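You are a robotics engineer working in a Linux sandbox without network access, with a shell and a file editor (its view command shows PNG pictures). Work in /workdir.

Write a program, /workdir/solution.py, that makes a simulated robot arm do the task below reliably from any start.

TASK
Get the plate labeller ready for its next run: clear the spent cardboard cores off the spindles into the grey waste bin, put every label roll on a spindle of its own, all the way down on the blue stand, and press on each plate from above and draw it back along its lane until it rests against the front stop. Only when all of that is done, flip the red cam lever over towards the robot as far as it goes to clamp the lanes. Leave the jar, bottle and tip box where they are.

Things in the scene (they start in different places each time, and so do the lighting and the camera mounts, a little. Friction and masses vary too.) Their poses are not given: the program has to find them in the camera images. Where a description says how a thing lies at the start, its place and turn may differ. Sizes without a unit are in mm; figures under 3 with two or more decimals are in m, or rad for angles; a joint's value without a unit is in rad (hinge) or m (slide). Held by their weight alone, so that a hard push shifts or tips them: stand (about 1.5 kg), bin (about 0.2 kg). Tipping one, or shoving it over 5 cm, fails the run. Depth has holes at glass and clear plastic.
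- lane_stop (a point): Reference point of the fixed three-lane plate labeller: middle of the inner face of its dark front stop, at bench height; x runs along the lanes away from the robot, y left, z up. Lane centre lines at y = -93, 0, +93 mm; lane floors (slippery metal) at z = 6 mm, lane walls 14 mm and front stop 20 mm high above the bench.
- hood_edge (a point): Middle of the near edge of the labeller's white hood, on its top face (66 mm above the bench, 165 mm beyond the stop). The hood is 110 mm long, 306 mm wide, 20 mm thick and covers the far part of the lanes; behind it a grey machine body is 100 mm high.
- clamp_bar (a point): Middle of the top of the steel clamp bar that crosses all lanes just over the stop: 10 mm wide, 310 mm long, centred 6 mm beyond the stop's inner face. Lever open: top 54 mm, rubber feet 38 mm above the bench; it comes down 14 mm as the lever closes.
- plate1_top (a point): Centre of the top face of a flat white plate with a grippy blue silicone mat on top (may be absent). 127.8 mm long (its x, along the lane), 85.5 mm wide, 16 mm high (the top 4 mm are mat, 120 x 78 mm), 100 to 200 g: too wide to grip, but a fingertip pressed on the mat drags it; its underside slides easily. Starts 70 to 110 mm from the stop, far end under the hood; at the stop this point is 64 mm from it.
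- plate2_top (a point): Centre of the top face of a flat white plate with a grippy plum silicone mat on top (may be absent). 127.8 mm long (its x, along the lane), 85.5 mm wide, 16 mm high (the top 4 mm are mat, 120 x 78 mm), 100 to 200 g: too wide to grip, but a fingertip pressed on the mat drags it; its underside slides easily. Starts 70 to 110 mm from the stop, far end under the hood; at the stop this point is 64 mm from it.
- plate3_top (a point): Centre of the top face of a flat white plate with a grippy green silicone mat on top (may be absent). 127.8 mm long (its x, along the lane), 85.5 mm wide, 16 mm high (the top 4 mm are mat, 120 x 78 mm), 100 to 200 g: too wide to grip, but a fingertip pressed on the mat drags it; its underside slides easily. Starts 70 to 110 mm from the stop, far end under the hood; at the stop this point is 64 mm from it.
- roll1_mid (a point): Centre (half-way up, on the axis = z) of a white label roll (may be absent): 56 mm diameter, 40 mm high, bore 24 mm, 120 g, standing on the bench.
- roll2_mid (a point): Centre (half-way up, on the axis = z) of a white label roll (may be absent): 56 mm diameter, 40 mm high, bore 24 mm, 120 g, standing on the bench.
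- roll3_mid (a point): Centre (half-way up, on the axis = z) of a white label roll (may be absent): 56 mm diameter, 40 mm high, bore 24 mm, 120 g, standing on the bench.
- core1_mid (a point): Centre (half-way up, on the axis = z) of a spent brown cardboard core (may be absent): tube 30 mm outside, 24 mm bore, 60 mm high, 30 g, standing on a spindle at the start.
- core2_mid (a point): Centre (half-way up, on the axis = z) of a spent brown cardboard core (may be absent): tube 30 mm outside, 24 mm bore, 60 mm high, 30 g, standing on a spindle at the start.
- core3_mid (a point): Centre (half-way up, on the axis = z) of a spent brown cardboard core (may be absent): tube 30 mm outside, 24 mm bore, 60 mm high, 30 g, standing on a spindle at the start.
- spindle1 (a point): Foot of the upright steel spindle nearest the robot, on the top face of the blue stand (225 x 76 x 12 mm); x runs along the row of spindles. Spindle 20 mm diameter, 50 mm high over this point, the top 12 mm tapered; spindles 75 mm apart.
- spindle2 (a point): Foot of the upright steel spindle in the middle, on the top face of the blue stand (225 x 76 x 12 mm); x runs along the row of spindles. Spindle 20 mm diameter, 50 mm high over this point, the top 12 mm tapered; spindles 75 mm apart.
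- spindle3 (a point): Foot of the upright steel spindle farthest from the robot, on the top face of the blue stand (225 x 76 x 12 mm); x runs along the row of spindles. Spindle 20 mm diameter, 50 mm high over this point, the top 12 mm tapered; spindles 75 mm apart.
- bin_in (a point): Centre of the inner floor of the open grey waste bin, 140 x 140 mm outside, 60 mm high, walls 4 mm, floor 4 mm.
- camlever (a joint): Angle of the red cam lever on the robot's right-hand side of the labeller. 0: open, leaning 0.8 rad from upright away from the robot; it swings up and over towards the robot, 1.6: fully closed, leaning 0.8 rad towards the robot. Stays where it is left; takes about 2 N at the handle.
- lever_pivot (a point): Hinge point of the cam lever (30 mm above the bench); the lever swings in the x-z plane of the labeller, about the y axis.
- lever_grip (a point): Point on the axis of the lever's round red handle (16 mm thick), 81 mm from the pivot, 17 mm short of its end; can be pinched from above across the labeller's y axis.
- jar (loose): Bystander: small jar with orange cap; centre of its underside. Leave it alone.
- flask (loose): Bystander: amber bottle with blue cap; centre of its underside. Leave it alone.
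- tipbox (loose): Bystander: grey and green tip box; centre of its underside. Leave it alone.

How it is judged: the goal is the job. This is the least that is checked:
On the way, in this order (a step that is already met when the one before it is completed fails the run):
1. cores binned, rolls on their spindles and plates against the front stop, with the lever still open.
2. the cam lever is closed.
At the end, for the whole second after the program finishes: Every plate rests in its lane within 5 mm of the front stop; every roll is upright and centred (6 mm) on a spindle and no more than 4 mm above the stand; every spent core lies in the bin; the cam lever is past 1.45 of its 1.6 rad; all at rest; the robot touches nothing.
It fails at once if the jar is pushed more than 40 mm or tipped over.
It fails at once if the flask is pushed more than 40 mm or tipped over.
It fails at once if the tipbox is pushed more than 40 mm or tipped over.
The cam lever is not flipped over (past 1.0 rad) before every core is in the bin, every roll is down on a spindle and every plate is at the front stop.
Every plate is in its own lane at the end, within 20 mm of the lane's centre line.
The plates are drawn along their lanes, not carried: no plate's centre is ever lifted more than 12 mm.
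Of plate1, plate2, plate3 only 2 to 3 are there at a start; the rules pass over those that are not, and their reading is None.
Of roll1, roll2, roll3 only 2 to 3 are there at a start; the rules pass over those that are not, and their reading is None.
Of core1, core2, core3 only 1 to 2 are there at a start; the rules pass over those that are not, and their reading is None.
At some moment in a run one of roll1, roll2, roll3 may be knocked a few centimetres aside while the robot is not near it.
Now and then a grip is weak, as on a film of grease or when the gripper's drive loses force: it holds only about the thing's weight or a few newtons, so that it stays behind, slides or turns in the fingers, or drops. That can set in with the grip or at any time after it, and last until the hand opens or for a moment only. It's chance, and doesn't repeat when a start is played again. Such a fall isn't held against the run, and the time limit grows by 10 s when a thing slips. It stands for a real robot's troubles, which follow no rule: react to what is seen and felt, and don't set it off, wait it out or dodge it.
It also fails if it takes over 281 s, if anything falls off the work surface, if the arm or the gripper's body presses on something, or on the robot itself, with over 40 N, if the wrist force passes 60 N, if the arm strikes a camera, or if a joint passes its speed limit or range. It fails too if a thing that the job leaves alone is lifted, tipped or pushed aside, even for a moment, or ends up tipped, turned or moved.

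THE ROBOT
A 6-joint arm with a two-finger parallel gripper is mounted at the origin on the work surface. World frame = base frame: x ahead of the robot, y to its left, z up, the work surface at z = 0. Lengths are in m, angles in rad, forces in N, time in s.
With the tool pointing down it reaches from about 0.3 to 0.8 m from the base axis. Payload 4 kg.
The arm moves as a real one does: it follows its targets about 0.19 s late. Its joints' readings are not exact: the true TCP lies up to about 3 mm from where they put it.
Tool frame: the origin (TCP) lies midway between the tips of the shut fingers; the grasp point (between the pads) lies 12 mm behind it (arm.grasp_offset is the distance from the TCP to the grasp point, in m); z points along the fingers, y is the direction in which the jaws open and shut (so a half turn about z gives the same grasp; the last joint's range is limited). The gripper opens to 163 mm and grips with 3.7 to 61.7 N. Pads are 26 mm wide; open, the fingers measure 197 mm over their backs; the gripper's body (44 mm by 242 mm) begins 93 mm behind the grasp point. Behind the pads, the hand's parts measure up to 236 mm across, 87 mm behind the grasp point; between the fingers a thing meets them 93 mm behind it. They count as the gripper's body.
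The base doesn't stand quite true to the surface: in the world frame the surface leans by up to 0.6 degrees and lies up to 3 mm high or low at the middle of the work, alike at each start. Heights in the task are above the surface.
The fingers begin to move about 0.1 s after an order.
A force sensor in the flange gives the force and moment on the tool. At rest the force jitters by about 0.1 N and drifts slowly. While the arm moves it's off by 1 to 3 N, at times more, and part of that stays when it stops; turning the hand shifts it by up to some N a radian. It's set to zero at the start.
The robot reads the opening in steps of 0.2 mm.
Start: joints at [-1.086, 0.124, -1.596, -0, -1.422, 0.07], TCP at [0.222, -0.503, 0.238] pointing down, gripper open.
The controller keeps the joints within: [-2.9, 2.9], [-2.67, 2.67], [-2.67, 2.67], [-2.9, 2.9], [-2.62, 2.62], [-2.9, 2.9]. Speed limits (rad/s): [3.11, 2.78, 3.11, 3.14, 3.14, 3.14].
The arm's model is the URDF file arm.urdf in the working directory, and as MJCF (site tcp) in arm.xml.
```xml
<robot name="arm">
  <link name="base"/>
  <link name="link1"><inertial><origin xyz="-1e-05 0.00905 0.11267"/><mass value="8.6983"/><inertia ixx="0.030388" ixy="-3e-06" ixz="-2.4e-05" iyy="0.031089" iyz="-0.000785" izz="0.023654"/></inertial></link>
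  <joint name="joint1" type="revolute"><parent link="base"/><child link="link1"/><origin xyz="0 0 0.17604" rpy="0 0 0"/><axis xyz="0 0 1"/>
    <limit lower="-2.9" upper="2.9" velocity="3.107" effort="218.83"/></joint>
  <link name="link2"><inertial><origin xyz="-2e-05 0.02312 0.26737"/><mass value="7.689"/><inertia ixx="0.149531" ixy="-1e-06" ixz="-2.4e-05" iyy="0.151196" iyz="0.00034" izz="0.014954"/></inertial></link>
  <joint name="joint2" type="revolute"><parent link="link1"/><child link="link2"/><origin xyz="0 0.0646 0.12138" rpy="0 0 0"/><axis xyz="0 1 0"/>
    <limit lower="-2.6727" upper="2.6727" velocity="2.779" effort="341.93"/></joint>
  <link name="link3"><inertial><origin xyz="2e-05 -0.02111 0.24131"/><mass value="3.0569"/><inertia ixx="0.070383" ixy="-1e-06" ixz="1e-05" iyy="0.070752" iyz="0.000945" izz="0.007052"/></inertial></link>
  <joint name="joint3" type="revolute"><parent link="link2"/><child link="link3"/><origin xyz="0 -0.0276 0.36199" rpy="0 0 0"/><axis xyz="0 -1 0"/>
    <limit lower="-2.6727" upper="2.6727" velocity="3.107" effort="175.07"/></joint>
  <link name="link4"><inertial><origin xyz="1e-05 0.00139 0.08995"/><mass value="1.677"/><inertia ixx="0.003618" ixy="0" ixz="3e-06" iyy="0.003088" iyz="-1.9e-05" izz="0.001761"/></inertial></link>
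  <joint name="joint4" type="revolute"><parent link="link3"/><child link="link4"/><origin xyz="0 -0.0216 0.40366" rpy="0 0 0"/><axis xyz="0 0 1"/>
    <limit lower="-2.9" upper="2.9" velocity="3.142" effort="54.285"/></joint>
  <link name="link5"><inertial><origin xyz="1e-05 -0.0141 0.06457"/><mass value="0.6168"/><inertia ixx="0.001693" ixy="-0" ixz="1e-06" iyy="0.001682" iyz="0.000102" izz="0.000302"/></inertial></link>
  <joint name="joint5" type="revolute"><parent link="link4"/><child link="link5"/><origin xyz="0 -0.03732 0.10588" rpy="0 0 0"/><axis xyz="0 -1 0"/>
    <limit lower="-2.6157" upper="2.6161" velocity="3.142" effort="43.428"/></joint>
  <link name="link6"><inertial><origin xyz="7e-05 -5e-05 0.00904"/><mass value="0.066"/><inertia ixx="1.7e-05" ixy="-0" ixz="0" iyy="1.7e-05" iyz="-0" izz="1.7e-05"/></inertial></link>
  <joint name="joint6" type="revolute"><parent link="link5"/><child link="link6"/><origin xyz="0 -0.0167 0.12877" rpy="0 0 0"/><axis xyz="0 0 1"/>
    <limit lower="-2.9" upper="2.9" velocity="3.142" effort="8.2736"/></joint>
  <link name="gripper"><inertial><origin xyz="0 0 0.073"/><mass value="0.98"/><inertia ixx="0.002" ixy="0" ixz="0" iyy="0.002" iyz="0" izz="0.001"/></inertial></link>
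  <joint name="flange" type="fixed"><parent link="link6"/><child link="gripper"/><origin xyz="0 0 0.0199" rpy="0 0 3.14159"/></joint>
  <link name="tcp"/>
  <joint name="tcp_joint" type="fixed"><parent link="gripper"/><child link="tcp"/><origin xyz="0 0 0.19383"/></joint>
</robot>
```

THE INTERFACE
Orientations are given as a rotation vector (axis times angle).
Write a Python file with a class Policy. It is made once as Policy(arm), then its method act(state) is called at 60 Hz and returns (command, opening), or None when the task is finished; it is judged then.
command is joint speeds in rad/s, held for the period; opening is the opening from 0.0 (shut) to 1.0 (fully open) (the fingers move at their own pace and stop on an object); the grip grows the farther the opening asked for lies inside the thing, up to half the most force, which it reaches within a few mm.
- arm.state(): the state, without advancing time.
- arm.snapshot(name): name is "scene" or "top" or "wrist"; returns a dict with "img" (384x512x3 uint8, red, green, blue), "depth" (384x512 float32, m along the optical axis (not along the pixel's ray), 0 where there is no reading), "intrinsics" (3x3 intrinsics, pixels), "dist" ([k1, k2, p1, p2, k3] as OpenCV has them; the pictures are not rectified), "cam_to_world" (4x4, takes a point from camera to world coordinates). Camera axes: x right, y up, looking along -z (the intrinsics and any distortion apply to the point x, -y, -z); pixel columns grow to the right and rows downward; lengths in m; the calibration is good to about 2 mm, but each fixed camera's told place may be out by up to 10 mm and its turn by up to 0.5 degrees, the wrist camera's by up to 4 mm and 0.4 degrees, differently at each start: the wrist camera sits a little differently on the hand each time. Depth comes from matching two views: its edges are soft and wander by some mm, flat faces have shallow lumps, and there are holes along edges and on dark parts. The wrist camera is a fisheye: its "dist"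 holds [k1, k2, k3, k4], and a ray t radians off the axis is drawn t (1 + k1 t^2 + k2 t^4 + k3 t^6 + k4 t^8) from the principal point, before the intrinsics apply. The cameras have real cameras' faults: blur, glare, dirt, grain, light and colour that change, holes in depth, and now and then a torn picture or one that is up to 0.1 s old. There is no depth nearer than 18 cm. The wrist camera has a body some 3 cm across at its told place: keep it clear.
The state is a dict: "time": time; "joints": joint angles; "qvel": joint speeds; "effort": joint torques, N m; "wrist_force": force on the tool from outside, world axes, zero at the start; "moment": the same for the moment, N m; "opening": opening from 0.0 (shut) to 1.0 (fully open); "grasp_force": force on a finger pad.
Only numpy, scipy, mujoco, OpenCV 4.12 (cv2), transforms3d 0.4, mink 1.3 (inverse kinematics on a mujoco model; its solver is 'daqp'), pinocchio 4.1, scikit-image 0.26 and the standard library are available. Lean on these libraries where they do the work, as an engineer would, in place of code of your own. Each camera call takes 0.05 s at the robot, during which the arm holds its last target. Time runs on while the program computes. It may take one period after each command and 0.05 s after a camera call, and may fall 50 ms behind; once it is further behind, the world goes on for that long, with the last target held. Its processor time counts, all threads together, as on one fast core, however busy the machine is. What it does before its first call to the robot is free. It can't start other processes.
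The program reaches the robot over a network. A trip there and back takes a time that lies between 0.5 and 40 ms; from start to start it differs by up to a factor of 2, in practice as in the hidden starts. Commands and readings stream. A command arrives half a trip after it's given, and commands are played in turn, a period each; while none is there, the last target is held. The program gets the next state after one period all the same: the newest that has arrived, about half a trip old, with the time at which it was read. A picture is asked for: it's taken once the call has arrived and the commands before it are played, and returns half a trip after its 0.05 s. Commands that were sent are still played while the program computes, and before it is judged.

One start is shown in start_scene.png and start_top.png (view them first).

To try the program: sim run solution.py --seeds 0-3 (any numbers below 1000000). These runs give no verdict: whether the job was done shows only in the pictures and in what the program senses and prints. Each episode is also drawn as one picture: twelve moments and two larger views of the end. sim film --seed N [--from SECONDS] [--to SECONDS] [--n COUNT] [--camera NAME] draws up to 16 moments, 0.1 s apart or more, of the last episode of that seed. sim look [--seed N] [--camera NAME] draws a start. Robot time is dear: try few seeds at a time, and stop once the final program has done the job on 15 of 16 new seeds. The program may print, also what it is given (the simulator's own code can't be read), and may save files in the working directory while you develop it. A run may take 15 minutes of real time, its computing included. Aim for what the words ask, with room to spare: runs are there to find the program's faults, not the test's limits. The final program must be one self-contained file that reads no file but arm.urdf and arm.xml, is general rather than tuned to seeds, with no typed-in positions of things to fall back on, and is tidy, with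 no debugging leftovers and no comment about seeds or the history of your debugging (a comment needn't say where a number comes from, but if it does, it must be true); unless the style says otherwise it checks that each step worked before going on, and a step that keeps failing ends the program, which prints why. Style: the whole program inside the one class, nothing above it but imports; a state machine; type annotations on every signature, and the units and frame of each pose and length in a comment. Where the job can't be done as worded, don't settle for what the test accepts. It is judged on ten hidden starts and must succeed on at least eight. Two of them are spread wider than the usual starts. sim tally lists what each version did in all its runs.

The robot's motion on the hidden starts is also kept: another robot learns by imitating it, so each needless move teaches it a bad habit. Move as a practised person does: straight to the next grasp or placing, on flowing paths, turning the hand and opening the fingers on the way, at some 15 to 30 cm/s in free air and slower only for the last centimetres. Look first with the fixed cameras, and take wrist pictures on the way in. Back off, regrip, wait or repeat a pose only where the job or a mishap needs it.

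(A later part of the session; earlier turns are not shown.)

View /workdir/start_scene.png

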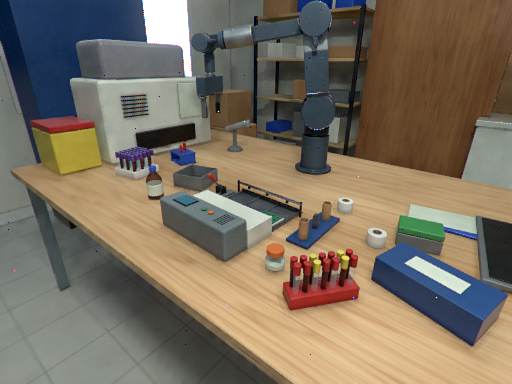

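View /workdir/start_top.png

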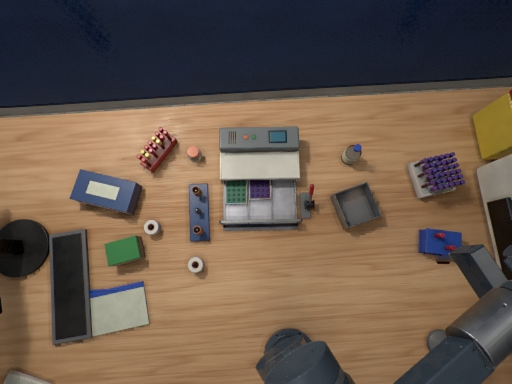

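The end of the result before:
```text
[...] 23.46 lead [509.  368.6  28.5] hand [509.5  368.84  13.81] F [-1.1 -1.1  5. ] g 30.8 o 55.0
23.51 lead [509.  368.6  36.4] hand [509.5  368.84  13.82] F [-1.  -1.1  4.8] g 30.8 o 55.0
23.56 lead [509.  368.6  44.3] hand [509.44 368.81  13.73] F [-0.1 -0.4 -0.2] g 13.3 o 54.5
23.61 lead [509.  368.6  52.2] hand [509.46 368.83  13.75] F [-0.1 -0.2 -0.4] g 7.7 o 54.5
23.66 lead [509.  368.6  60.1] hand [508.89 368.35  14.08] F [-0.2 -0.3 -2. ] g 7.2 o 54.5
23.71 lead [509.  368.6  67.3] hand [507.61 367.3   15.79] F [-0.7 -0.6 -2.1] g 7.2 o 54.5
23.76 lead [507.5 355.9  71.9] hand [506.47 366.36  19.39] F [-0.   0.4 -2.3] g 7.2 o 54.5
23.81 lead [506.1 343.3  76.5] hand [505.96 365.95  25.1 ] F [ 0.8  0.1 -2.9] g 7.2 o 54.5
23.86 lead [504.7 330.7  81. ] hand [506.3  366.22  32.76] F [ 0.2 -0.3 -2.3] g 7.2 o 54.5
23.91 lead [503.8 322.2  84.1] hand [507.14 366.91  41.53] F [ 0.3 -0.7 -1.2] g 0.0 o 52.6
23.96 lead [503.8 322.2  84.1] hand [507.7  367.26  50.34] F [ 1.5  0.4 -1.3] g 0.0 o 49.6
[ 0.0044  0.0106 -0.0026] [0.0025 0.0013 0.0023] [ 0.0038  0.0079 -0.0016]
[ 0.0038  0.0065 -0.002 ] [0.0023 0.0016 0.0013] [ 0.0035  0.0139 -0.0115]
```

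```bash
cd /workdir; python - <<'E'
import sys; sys.path.insert(0,'dev'); from ed import Ed
e=Ed()
e.rep("    FIRM, LIGHT = 0.008, 0.0005  # how far inside a thing the opening is asked for\n","    FIRM = 0.008  # how far inside a thing the opening is asked for\n    LIGHT = 12.0  # N, a grip in which a blocked thing slides before the wrist force gets high\n    GRIP_STIFFNESS = 21e3  # N/m of the opening asked for\n    GRIP_PRELOAD = 14.0  # N left when the opening asked for is the one read under a firm grip\n")
e.rep("    TRIES = 4\n","    PRESS = 14.0  # N on a plate's mat\n    TRIES = 5\n")
e.rep("        self.held_width = 0.0  # m\n","        self.grips: deque[float] = deque(maxlen=4)  # N, the latest pad forces\n")
e.rep('''        self.forces.append(np.asarray(state["wrist_force"]))
''','''        self.forces.append(np.asarray(state["wrist_force"]))
        self.grips.append(state["grasp_force"])
''')
e.rep('''        return self.now["grasp_force"] > 0.05 and self.now["opening"] * self.STROKE > self.held_width - 0.005''','''        return max(self.grips) > 0.05''')
e.between('''    def _grip(''','''    def _let_go(''','''    def _grip(self, width: float) -> Motion:
        """Lets the hand arrive and closes it firmly on a thing of this width (m)."""
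        if not (yield from self._settle(self.BUMP)):
            return False
        self.gap = width - self.FIRM
        for _ in range(48):
            yield self._tick()
            if min(self.grips) > 1.0 and abs(self._width() - width) < 0.006:
                return True
        return False

    def _ease(self) -> None:
        """Turns a firm grip into a light one."""
        if min(self.grips) > 2 * self.LIGHT:
            self.gap = self._width() - (self.LIGHT - self.GRIP_PRELOAD) / self.GRIP_STIFFNESS

    def _width(self) -> float:
        """The opening as read, m."""
        return self.now["opening"] * self.STROKE

''')
e.t=e.t.replace('self.now["opening"] * self.STROKE','self._width()').replace('''"""The opening as read, m."""
        return self._width()''','''"""The opening as read, m."""
        return self.now["opening"] * self.STROKE''')
e.rep("self._grip(self.CORE_WIDTH, self.FIRM)","self._grip(self.CORE_WIDTH)")
e.rep("self._grip(width, self.FIRM)","self._grip(width)")
e.rep("        self.gap = self.held_width - self.LIGHT  # a blocked roll slides in the fingers instead of jamming\n","        self._ease()\n")
e.rep("        self.gap = self.held_width - self.LIGHT\n","        self._ease()\n")
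e.rep("self.gap = self.held_width - self.FIRM","self.gap = self.ROLL_WIDTH - self.FIRM")
e.rep("pose(self.STAND_TOP + 0.001)","pose(self.STAND_TOP + 0.003)")
e.rep("        self.held, self.hang = thing, grip\n","        self.held, self.hang = thing, self.hand[2] - thing.place[2] - thing.base\n")
# lever
e.between('''        if (yield from self._reach(aim, look, drop=0.09))''','''        self.lean, self.gap = None''','''        if (yield from self._reach(aim, look, drop=0.09)) and (yield from self._grip(self.HANDLE_WIDTH)):
            self._ease()
            self._tare()
            for lean in np.arange(self.lean, -self.LEVER_LEAN - 0.25, -0.025):
                ending = lean < -self.LEVER_LEAN + 0.08
                if not (yield from self._move(pose(lean), 0.025 if ending else 0.13, 35.0)):
                    break
                x, z = self._local(self.lever.place, self.lever.place[:2] + self._push()[:2])[0], self._push()[2]
                if lean < -self.LEVER_LEAN and x * np.cos(lean) - z * np.sin(lean) > 7.0:  # N along the arc: its stop
                    break
            self._halt()
''')
# plates
e.rep("self.lead[2] -= 0.0010","self.lead[2] -= 0.0004")
e.rep("            self.lead[2] += 0.0002 * np.clip(press - 7.0, -7.0, 15.0) * self.DT\n","            self.lead[2] += 0.00007 * (press - self.PRESS) * self.DT  # slow, as the arm is stiff and late\n")
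e.rep("if resistance > self.BUMP or (drawn > gap - 0.005 and resistance > max(4.5, 0.65 * press)):","if resistance > 25.0 or (drawn > gap - 0.008 and resistance > 2.5 + 0.5 * press):")
# errors
e.between('''        error = (0.0004 + 0.008''','''        return True''','''        ahead, aside = np.abs(self._local(self.hand, match.place) - self._local(self.hand, shot.pose[:3, 3]))
        error = (0.0005 + 0.006 * ahead + 0.02 * aside) / np.sqrt(match.shown)
        error = np.array([error, error, error, 0.006 / match.shown ** 2])
        play = 1.5 * (match.play - (cell, cell, 0.0, np.ptp(turns) / 4)).clip(0)
        self._fuse(thing, match.place, np.linalg.norm([error, shot.drift, play], axis=0))
''')
# room
e.between('''    def _free_turn(''','''    # ---------------------------------------------------------------- cameras''','''    def _fit_hand(self, pose: np.ndarray, width: float, most: float) -> Fit:
        """The least turn (up to `most`, rad) from a hand pose, and an opening around a thing of this width (m),
        that leave the hand room. With no width, only the hand's body is minded."""
        height = pose[2] - self.stand.place[2]
        things = self._obstacles(max(height - 0.002, 0.009))
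        distance = np.linalg.norm(things[:, :2] - pose[:2], axis=1)
        tall = things[(distance < 0.16) & (things[:, 2] > height + self.BODY_BACK - 0.012)]
        low = things[(distance < 0.1) & (distance > 0.022)] if width else things[:0]
        fits = []
        for turn in np.linspace(-most, most, 2 * int(np.ceil(most / 0.15)) + 1):
            turned = pose + [0, 0, 0, turn, 0]
            body = np.abs(self._local(turned, tall)) - (self.BODY_HALF_X, self.BODY_HALF_Y)
            along, across = np.abs(self._local(turned, low)).T
            backs = across - width / 2 - self.FINGER_THICK  # m behind fingers that touch the thing
            for slack in (0.015, 0.011, 0.007):  # m between each pad and the thing
                jaws = np.maximum(along - self.FINGER_HALF_WIDTH, backs - slack)
                room = min(body.max(1).min(initial=0.010), jaws.min(initial=0.010))
                fits.append(self.Fit(room + 0.4 * slack - 0.002 * abs(turn), float(turn), width + 2 * slack))
        return max(fits)

''')
e.rep('''    class GiveUp(''','''    class Fit(NamedTuple):
        """A way to hold the hand among the things around it."""
        merit: float  # m, mostly the room that is left
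        turn: float  # rad about z
        gap: float  # m, opening

    class GiveUp(''')
e.rep('''        grip, gap = self.GRIP_HEIGHT["core"], self.CORE_WIDTH + 0.036  # m
        turn = self._free_turn(self._at(self.stand, self.SPINDLES[index], 0, self.STAND_TOP + grip), gap, 0.5)
''','''        grip = self.GRIP_HEIGHT["core"]
        _, turn, gap = self._fit_hand(self._at(self.stand, self.SPINDLES[index], 0, self.STAND_TOP + grip),
                                      self.CORE_WIDTH + 0.004, 0.5)
''')
e.rep("self._let_go(self.CORE_WIDTH + 0.036)","self._let_go(self.CORE_WIDTH + 0.034)")
e.between('''        width, grip = self.ROLL_WIDTH if''','''        def look() -> bool:
            nonlocal sighted''','''        facing = self.stand.place[3]  # rad, the yaw at which things are put down
        thing.place[3] = facing + (self._wrap(thing.place[3] - facing, np.pi) if lying else 0.0)
        grasps = [(0.0, self.ROLL_WIDTH if kind == "roll" else self.CORE_WIDTH)]  # turn (rad) and width (m)
        if thing.shape == "lying core":  # may also be taken by its ends
            grasps.append((-np.copysign(np.pi / 2, thing.place[3] - facing), self.CORE_HEIGHT))
        sighted = bool(thing.spread[0] < 0.003)  # by the wrist camera
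        turn, width, planned = 0.0, 0.0, np.full(2, np.inf)

        def aim() -> np.ndarray:
            nonlocal turn, width, planned
            height = thing.base + self.GRIP_HEIGHT[thing.shape]
            if np.linalg.norm(thing.place[:2] - planned) > 0.015:
                planned = thing.place[:2].copy()
                fits = [self._fit_hand(self._at(thing, 0, 0, height, turn), width, 0.1 if lying else np.pi / 2)
                        for turn, width in grasps]
                best = int(np.argmax([fit.merit for fit in fits]))
                turn, width, self.gap = grasps[best][0] + fits[best].turn, grasps[best][1], fits[best].gap
            return self._at(thing, 0, 0, height, turn)

''')
e.rep('''        self.gap = width + 0.030
        if not ((yield''','''        if not ((yield''')
e.between('''        distances = [np.linalg.norm(self._at(self.stand, self.SPINDLES[i])''','''        def pose(underside''','''        seats = [self._at(self.stand, self.SPINDLES[i], 0, self.STAND_TOP + self.hang) for i in free]
        fits = [self._fit_hand(seat, self.ROLL_WIDTH, 0.5) for seat in seats]
        best = int(np.argmax([min(fit.merit, 0.008) - 0.01 * np.linalg.norm(seat[:2] - self.lead[:2])
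                              for fit, seat in zip(fits, seats)]))
        index, (_, turn, gap) = free[best], fits[best]

''')
e.rep("turn = self._free_turn(self._at(self.labeller, self.HOOD_X - 0.025, lane, self.PLATE_TOP), 0.0, 0.6, False)","turn = self._fit_hand(self._at(self.labeller, self.HOOD_X - 0.025, lane, self.PLATE_TOP), 0.0, 0.6).turn")
e.rep('"lying core": 0.006}','"lying core": 0.010}')
# search
e.rep('''        self.held, self.hang, self.missing = None, 0.0, "roll"
''','''        self.gap, self.held, self.hang, self.missing = self.ROLL_WIDTH + 0.030, None, 0.0, "roll"
        yield from self._wait(0.3)
''')
e.between('''        self.gap = max(self.gap, self._width() + 0.030)''','''        behind =''','''        self.gap = max(self.gap, self._width() + 0.020)
        yield from self._move(self._raised(max(0.115 - self.lead[2], 0.0)), self.NEAR)
        self.gap = max(self.gap, 0.10)
        here = np.array([*self.lead[:4], 0.0])
''')
e.rep('''            self.binned += 1
        return "choose"''','''            self.binned += 1
            self.failures.clear()
        return "choose"''')
e.rep('''            self.missing = "roll"
        return "choose"''','''            self.missing = "roll"
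        else:
            self.failures.clear()
        return "choose"''')
e.save()
E
sim run dev/wrap.py --seeds 2-5
```

```text
seed 2: stopped at 58.45 s: the program stopped with an error, or used up its computing time (58.45 s, 0.68 s of it while the program computed)
  peaks (forces smoothed over 0.04 s; joint_speed as a share of its limit): {'wrist_N': 48.26, 'joint_speed': 0.28}
  printed:
    Traceback (most recent call last):
      File "/workdir/dev/wrap.py", line 38, in act
        if r is None: self.dump(); return None
                      ~~~~~~~~~^^
      File "/workdir/dev/wrap.py", line 33, in dump
        pickle.dump(dict(log=self.log,shots=self.shots,relief=self.relief,top_fix=self.top_fix,things={k:getattr(self,k).place for k in ('labeller','stand','bin','lever') if getattr(self,k)}),open(fn+'.pkl','wb'))
        ~~~~~~~~~~~^^^^^^^^^^^^^^^^^^^^^^^^^^^^^^^^^^^^^^^^^^^^^^^^^^^^^^^^^^^^^^^^^^^^^^^^^^^^^^^^^^^^^^^^^^^^^^^^^^^^^^^^^^^^^^^^^^^^^^^^^^^^^^^^^^^^^^^^^^^^^^^^^^^^^^^^^^^^^^^^^^^^^^^^^^^^^^^^^^^^^^^^^^^^^^^^^^
    OSError: [Errno 27] File too large
    45.0 s: the lever is not fully closed
    48.5 s: the lever is not fully closed
    51.8 s: the lever is not fully closed
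    55.2 s: the lever is not fully closed
    58.4 s: the lever is not fully closed
    Stopped in state 'close lever': the lever is not fully closed, 5 times
    data/r117870394 mount [ 4.2733 -0.7644 -2.1957] topfix [-6.2712 -4.2171] matfix -0.003959059079251884 lean -0.5221910553695207 ['roll', 'roll', 'roll'] 1
seed 3: ran (55.64 s, 0.53 s of it while the program computed)
  peaks (forces smoothed over 0.04 s; joint_speed as a share of its limit): {'wrist_N': 22.76, 'joint_speed': 0.25}
  printed:
    data/r119621560 mount [ 1.9119 -0.2418 -0.2717] topfix [4.049  5.2582] matfix -0.0023560963383639742 lean -0.7305948453415041 ['roll', 'roll', 'roll'] 2
seed 4: stopped at 63.65 s: the program stopped with an error, or used up its computing time (63.65 s, 0.21 s of it while the program computed)
  peaks (forces smoothed over 0.04 s; joint_speed as a share of its limit): {'wrist_N': 43.26, 'joint_speed': 0.25}
  printed:
    Traceback (most recent call last):
      File "/workdir/dev/wrap.py", line 38, in act
        if r is None: self.dump(); return None
                      ~~~~~~~~~^^
      File "/workdir/dev/wrap.py", line 33, in dump
        pickle.dump(dict(log=self.log,shots=self.shots,relief=self.relief,top_fix=self.top_fix,things={k:getattr(self,k).place for k in ('labeller','stand','bin','lever') if getattr(self,k)}),open(fn+'.pkl','wb'))
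        ~~~~~~~~~~~^^^^^^^^^^^^^^^^^^^^^^^^^^^^^^^^^^^^^^^^^^^^^^^^^^^^^^^^^^^^^^^^^^^^^^^^^^^^^^^^^^^^^^^^^^^^^^^^^^^^^^^^^^^^^^^^^^^^^^^^^^^^^^^^^^^^^^^^^^^^^^^^^^^^^^^^^^^^^^^^^^^^^^^^^^^^^^^^^^^^^^^^^^^^^^^^^^
    OSError: [Errno 27] File too large
    50.3 s: the lever is not fully closed
    53.8 s: the lever is not fully closed
    57.2 s: the lever is not fully closed
    60.4 s: the lever is not fully closed
    63.6 s: the lever is not fully closed
    Stopped in state 'close lever': the lever is not fully closed, 5 times
    data/r126186139 mount [-0.5919 -0.0839 -1.9328] topfix [ 9.9044 -0.204 ] matfix -0.00026785849685403984 lean -0.5510098991445439 ['roll', 'roll', None] 2
seed 5: stopped at 58.28 s: the program stopped with an error, or used up its computing time (58.28 s, 0.47 s of it while the program computed)
  peaks (forces smoothed over 0.04 s; joint_speed as a share of its limit): {'wrist_N': 49.58, 'joint_speed': 0.37}
  printed:
    Traceback (most recent call last):
      File "/workdir/dev/wrap.py", line 38, in act
        if r is None: self.dump(); return None
                      ~~~~~~~~~^^
      File "/workdir/dev/wrap.py", line 33, in dump
        pickle.dump(dict(log=self.log,shots=self.shots,relief=self.relief,top_fix=self.top_fix,things={k:getattr(self,k).place for k in ('labeller','stand','bin','lever') if getattr(self,k)}),open(fn+'.pkl','wb'))
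        ~~~~~~~~~~~^^^^^^^^^^^^^^^^^^^^^^^^^^^^^^^^^^^^^^^^^^^^^^^^^^^^^^^^^^^^^^^^^^^^^^^^^^^^^^^^^^^^^^^^^^^^^^^^^^^^^^^^^^^^^^^^^^^^^^^^^^^^^^^^^^^^^^^^^^^^^^^^^^^^^^^^^^^^^^^^^^^^^^^^^^^^^^^^^^^^^^^^^^^^^^^^^^
    OSError: [Errno 27] File too large
    44.9 s: the lever is not fully closed
    48.3 s: the lever is not fully closed
    51.6 s: the lever is not fully closed
    55.0 s: the lever is not fully closed
    58.2 s: the lever is not fully closed
    Stopped in state 'close lever': the lever is not fully closed, 5 times
    data/r124016323 mount [-1.9167 -1.0777 -1.2351] topfix [2.5739 0.4824] matfix -0.0016635995842185364 lean -0.5060240643434508 ['roll', 'roll', 'roll'] 1
seed 2 drawn, picture: /workdir/pics/film_15_2.png
seed 3 drawn, picture: /workdir/pics/film_15_3.png
seed 4 drawn, picture: /workdir/pics/film_15_4.png
seed 5 drawn, picture: /workdir/pics/film_15_5.png
4 run
```

```bash
cd /workdir; grep -A22 -m1 close_lever data/r117870394.txt;  grep -A12 -m1 close_lever data/r119621560.txt; python dev/tab.py data/r119621560.pkl 4 50.5 54.5; sim film --seed 2 --from 41 --to 48 --n 12 --camera wrist;  python dev/plot.py data/r119621560.pkl 20 55
```

View /workdir/pics/a.png

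View /workdir/pics/film_15_2.png

```text
41.11 == _close_lever ['roll', 'roll', 'roll'] [] {} 0.8
41.54   shot 32 wrist hand [ 0.4997 -0.2144  0.0976  0.0545] drift [0.003  0.0042 0.0053 0.0056]
41.54      lever True [ 0.4919 -0.3015  0.0017 -0.0799] 0.8
42.11   shot 33 wrist hand [ 0.5491 -0.2976  0.1574 -0.0658] drift [0.0024 0.0051 0.0001 0.0069]
42.11      lever True [ 0.4884 -0.3011  0.0019 -0.0799] 0.8
42.36   shot 34 wrist hand [ 0.5508 -0.3051  0.1394 -0.0788] drift [0.0005 0.0004 0.0033 0.0003]
42.36      lever False [ 0.4884 -0.3011  0.0019 -0.0799] 0.8
45.02   shot 35 wrist hand [ 0.5191 -0.3035  0.1565 -0.0802] drift [0.0003 0.0001 0.0011 0.    ]
45.02      lever True [ 0.4884 -0.3011  0.0019 -0.0799] 0.2979099213319534
45.02 FAILED the lever is not fully closed
45.02 == _close_lever ['roll', 'roll', 'roll'] [] {} 0.2979099213319534
45.02   shot 36 wrist hand [ 0.5191 -0.3035  0.1565 -0.0802] drift [0.0003 0.0001 0.0011 0.    ]
45.02      lever True [ 0.4884 -0.3011  0.0017 -0.0799] 0.30235442097278653
45.60   shot 37 wrist hand [ 0.5162 -0.3024  0.1751 -0.0767] drift [0.0003 0.0004 0.0024 0.0004]
45.60      lever True [ 0.4884 -0.3011  0.0017 -0.0799] 0.2919277793403653
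45.85   shot 38 wrist hand [ 0.5138 -0.3037  0.1615 -0.0785] drift [0.0006 0.     0.0046 0.0003]
45.85      lever True [ 0.4884 -0.3011  0.0017 -0.0799] 0.29486455948594853
48.47   shot 39 wrist hand [ 0.4888 -0.3011  0.1635 -0.0797] drift [0.0003 0.0001 0.0011 0.    ]
48.47      lever True [ 0.4884 -0.3011  0.0017 -0.0799] -0.026364699691218234
48.47 FAILED the lever is not fully closed
48.47 == _close_lever ['roll', 'roll', 'roll'] [] {} -0.026364699691218234
48.47   shot 40 wrist hand [ 0.4888 -0.3011  0.1635 -0.0797] drift [0.0003 0.0001 0.0011 0.    ]
48.47      lever True [ 0.4884 -0.3011  0.0017 -0.0799] -0.019310637487538567
49.03 == _close_lever ['roll', 'roll', 'roll'] [] {} 0.8
49.47   shot 38 wrist hand [ 0.5815 -0.1444  0.0969  0.0108] drift [0.0039 0.004  0.0045 0.0001]
49.47      lever True [ 0.5891 -0.2314  0.0012  0.0091] 0.8
50.03   shot 39 wrist hand [ 0.6455 -0.2234  0.1555  0.0071] drift [0.0026 0.0043 0.0008 0.0005]
50.03      lever True [ 0.5844 -0.2314  0.0006  0.0091] 0.8
50.30   shot 40 wrist hand [ 0.6476 -0.2302  0.1374  0.0092] drift [0.0003 0.0002 0.0036 0.0005]
50.30      lever True [ 0.5821 -0.2319  0.0006  0.0091] 0.8
54.20   shot 41 wrist hand [ 0.5248 -0.2339  0.1405  0.0101] drift [0.0003 0.0001 0.0012 0.    ]
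54.20      lever True [ 0.5821 -0.2319  0.0006  0.0091] -0.7305948453415041

50.52 lead [ 640.2 -231.4   79.9] hand [ 643.44 -230.15  113.55] F [-0.2  0.2 -0.7] g 0.0 o 45.9
50.58 lead [ 640.2 -231.4   75.1] hand [ 642.97 -230.45  106.94] F [ 0.3  0.6 -0.1] g 0.0 o 45.9
50.65 lead [ 640.2 -231.4   75.1] hand [ 642.23 -230.69  100.09] F [ 0.7  0.7 -0.7] g 0.0 o 45.9
50.72 lead [ 640.2 -231.4   75.1] hand [ 641.33 -230.82   93.41] F [-0.4 -0.2 -0.6] g 0.0 o 45.9
50.78 lead [ 640.2 -231.4   75.1] hand [ 640.61 -230.94   87.55] F [ 0.2  0.  -0.4] g 0.0 o 45.9
50.85 lead [ 640.2 -231.4   75.1] hand [ 640.24 -231.     82.8 ] F [-0.4 -0.2 -0.4] g 0.0 o 45.9
50.92 lead [ 640.2 -231.4   75.1] hand [ 640.13 -231.06   79.39] F [-0.3  0.3 -0.5] g 0.0 o 45.9
50.98 lead [ 640.2 -231.4   75.1] hand [ 640.19 -231.1    77.33] F [ 0.2  0.  -0.5] g 0.0 o 45.9
51.05 lead [ 640.2 -231.4   75.1] hand [ 640.35 -231.17   76.39] F [ 0.6  0.5 -0.1] g 0.0 o 45.9
51.12 lead [ 640.2 -231.4   75.1] hand [ 640.56 -231.21   76.15] F [0.3 0.2 0.2] g 0.0 o 45.3
51.18 lead [ 640.2 -231.4   75.1] hand [ 640.7  -231.25   76.09] F [0.3 0.4 0.2] g 0.0 o 36.7
51.25 lead [ 640.2 -231.4   75.1] hand [ 640.71 -231.27   76.01] F [0.1 0.6 0. ] g 0.0 o 24.6
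51.32 lead [ 640.2 -231.4   75.1] hand [ 640.73 -231.91   76.01] F [ 0.4 -1.6 -0.9] g 30.9 o 15.4
51.38 lead [ 635.8 -231.4   79.3] hand [ 640.71 -231.97   76.  ] F [1.3 1.5 0.1] g 30.9 o 15.4
51.45 lead [ 629.5 -231.5   84.3] hand [ 640.71 -231.96   75.97] F [1.2 1.5 0.4] g 30.9 o 15.4
51.52 lead [ 622.7 -231.5   88.7] hand [ 640.69 -231.96   75.96] F [3.2 1.1 3.2] g 30.9 o 15.4
51.58 lead [ 615.5 -231.6   92.4] hand [ 640.67 -231.95   75.89] F [6.9 1.3 7.6] g 30.9 o 15.4
51.65 lead [ 608.  -231.7   95.4] hand [ 639.98 -231.91   76.51] F [ 9.5 -0.6  3.3] g 30.9 o 15.4
51.72 lead [ 600.2 -231.7   97.6] hand [ 637.55 -231.97   78.38] F [11.6 -1.   2.4] g 30.9 o 15.4
51.78 lead [ 592.2 -231.8   99. ] hand [ 633.06 -232.06   81.41] F [ 9.7 -1.2  0.3] g 30.9 o 15.4
51.85 lead [ 584.1 -231.9   99.6] hand [ 627.04 -232.16   84.91] F [ 7.2 -1.6 -1.5] g 30.8 o 15.4
51.92 lead [ 576.  -231.9   99.4] hand [ 619.99 -232.22   88.39] F [ 7.2 -2.9 -2.4] g 30.8 o 15.4
51.98 lead [ 568.  -232.    98.4] hand [ 612.15 -232.3    91.4 ] F [ 5.  -4.3 -4.1] g 30.8 o 15.4
52.05 lead [ 560.1 -232.1   96.6] hand [ 603.7  -232.36   93.75] F [ 5.3 -6.2 -5.8] g 30.8 o 15.4
52.12 lead [ 552.4 -232.2   94. ] hand [ 595.6  -232.49   95.21] F [ 4.3 -4.9 -8.3] g 30.9 o 15.4
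52.18 lead [ 545.1 -232.2   90.7] hand [ 587.66 -232.58   95.92] F [ 4.9 -5.9 -9. ] g 30.9 o 15.4
52.25 lead [ 538.1 -232.3   86.6] hand [ 579.75 -232.66   95.91] F [  6.4  -6.2 -10.4] g 30.9 o 15.4
52.32 lead [ 531.5 -232.4   81.9] hand [ 571.97 -232.76   95.18] F [  7.2  -5.7 -10.5] g 30.8 o 15.4
52.38 lead [ 529.  -232.4   79.8] hand [ 564.42 -232.87   93.84] F [  7.3  -5.7 -10.9] g 30.8 o 15.4
52.45 lead [ 527.8 -232.4   78.7] hand [ 557.1  -232.95   91.84] F [  8.4  -5.  -10.8] g 30.8 o 15.4
52.52 lead [ 526.6 -232.4   77.6] hand [ 550.14 -233.02   89.27] F [ 9.7 -3.6 -8.4] g 30.8 o 15.4
52.58 lead [ 525.4 -232.4   76.5] hand [ 543.8  -233.09   86.34] F [10.3 -3.5 -7.5] g 30.8 o 15.4
52.65 lead [ 524.3 -232.4   75.4] hand [ 538.49 -233.13   83.4 ] F [11.9 -4.5 -8.3] g 30.8 o 15.4
52.72 lead [ 523.2 -232.4   74.2] hand [ 534.51 -233.17   80.87] F [12.8 -4.9 -7.7] g 30.8 o 15.4
52.78 lead [ 522.1 -232.4   73. ] hand [ 531.8  -233.19   78.97] F [12.1 -5.3 -7.2] g 30.8 o 15.4
52.85 lead [ 521.  -232.4   71.8] hand [ 529.84 -233.21   77.46] F [11.1 -4.2 -5.6] g 30.8 o 15.4
52.92 lead [ 519.9 -232.5   70.6] hand [ 528.32 -233.24   76.22] F [10.  -3.5 -3. ] g 30.8 o 15.4
52.98 lead [ 518.9 -232.5   69.3] hand [ 526.97 -233.26   75.03] F [ 9.7 -4.2 -2.5] g 30.8 o 15.4
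53.05 lead [ 517.9 -232.5   68. ] hand [ 525.67 -233.25   73.86] F [ 8.1 -3.5 -1.8] g 30.8 o 15.4
53.12 lead [ 516.9 -232.5   66.7] hand [ 524.46 -233.26   72.69] F [ 8.  -3.9 -1.6] g 30.8 o 15.4
53.18 lead [ 523.9 -233.4   72. ] hand [ 523.89 -233.4    71.99] F [ 9.   0.3 15. ] g 30.8 o 15.4
53.25 lead [ 523.9 -233.4   72. ] hand [ 523.92 -233.46   72.05] F [9.4 2.1 9.3] g 30.8 o 15.4
53.32 lead [ 523.9 -233.4   72. ] hand [ 523.41 -233.36   71.68] F [-1.   0.8 -2. ] g 0.0 o 17.6
53.38 lead [ 523.9 -233.4   82.8] hand [ 523.1  -233.57   71.57] F [-0.1  0.2 -1. ] g 0.0 o 27.5
53.45 lead [ 523.9 -233.4   93.5] hand [ 522.71 -233.66   71.37] F [ 0.3 -0.1 -0.6] g 0.0 o 39.4
53.52 lead [ 523.9 -233.4  104.3] hand [ 522.13 -233.56   71.25] F [ 0.1 -0.7 -1.2] g 0.0 o 44.4
53.58 lead [ 523.9 -233.4  115.1] hand [ 521.28 -232.98   71.46] F [ 0.7 -0.1 -1.4] g 0.0 o 45.6
53.65 lead [ 523.9 -233.4  125.8] hand [ 520.67 -232.63   73.73] F [-0.4 -0.1 -1.9] g 0.0 o 45.9
53.72 lead [ 523.9 -233.4  136.6] hand [ 520.95 -232.63   79.73] F [-0.4 -0.8 -2.1] g 0.0 o 45.9
53.78 lead [ 523.9 -233.4  142. ] hand [ 521.97 -232.97   89.19] F [ 0.8 -1.2 -1.1] g 0.0 o 45.9
53.85 lead [ 523.9 -233.4  142. ] hand [ 523.25 -233.41  100.61] F [-0.6 -0.5 -2.3] g 0.0 o 45.9
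53.92 lead [ 523.9 -233.4  142. ] hand [ 524.25 -233.74  112.31] F [-0.6 -0.8 -1.6] g 0.0 o 45.9
53.98 lead [ 523.9 -233.4  142. ] hand [ 524.85 -233.94  122.95] F [-0.3 -0.6 -1. ] g 0.0 o 45.9
54.05 lead [ 523.9 -233.4  142. ] hand [ 525.19 -234.03  131.51] F [-0.9 -0.6 -0.6] g 0.0 o 45.9
54.12 lead [ 523.9 -233.4  142. ] hand [ 525.28 -234.06  137.26] F [-0.2 -0.2 -0.3] g 0.0 o 45.9
54.18 lead [ 523.9 -233.4  142. ] hand [ 524.98 -233.93  140.12] F [ 0.4 -0.2 -0.3] g 0.0 o 45.9
picture: /workdir/pics/part_0_2.png
```

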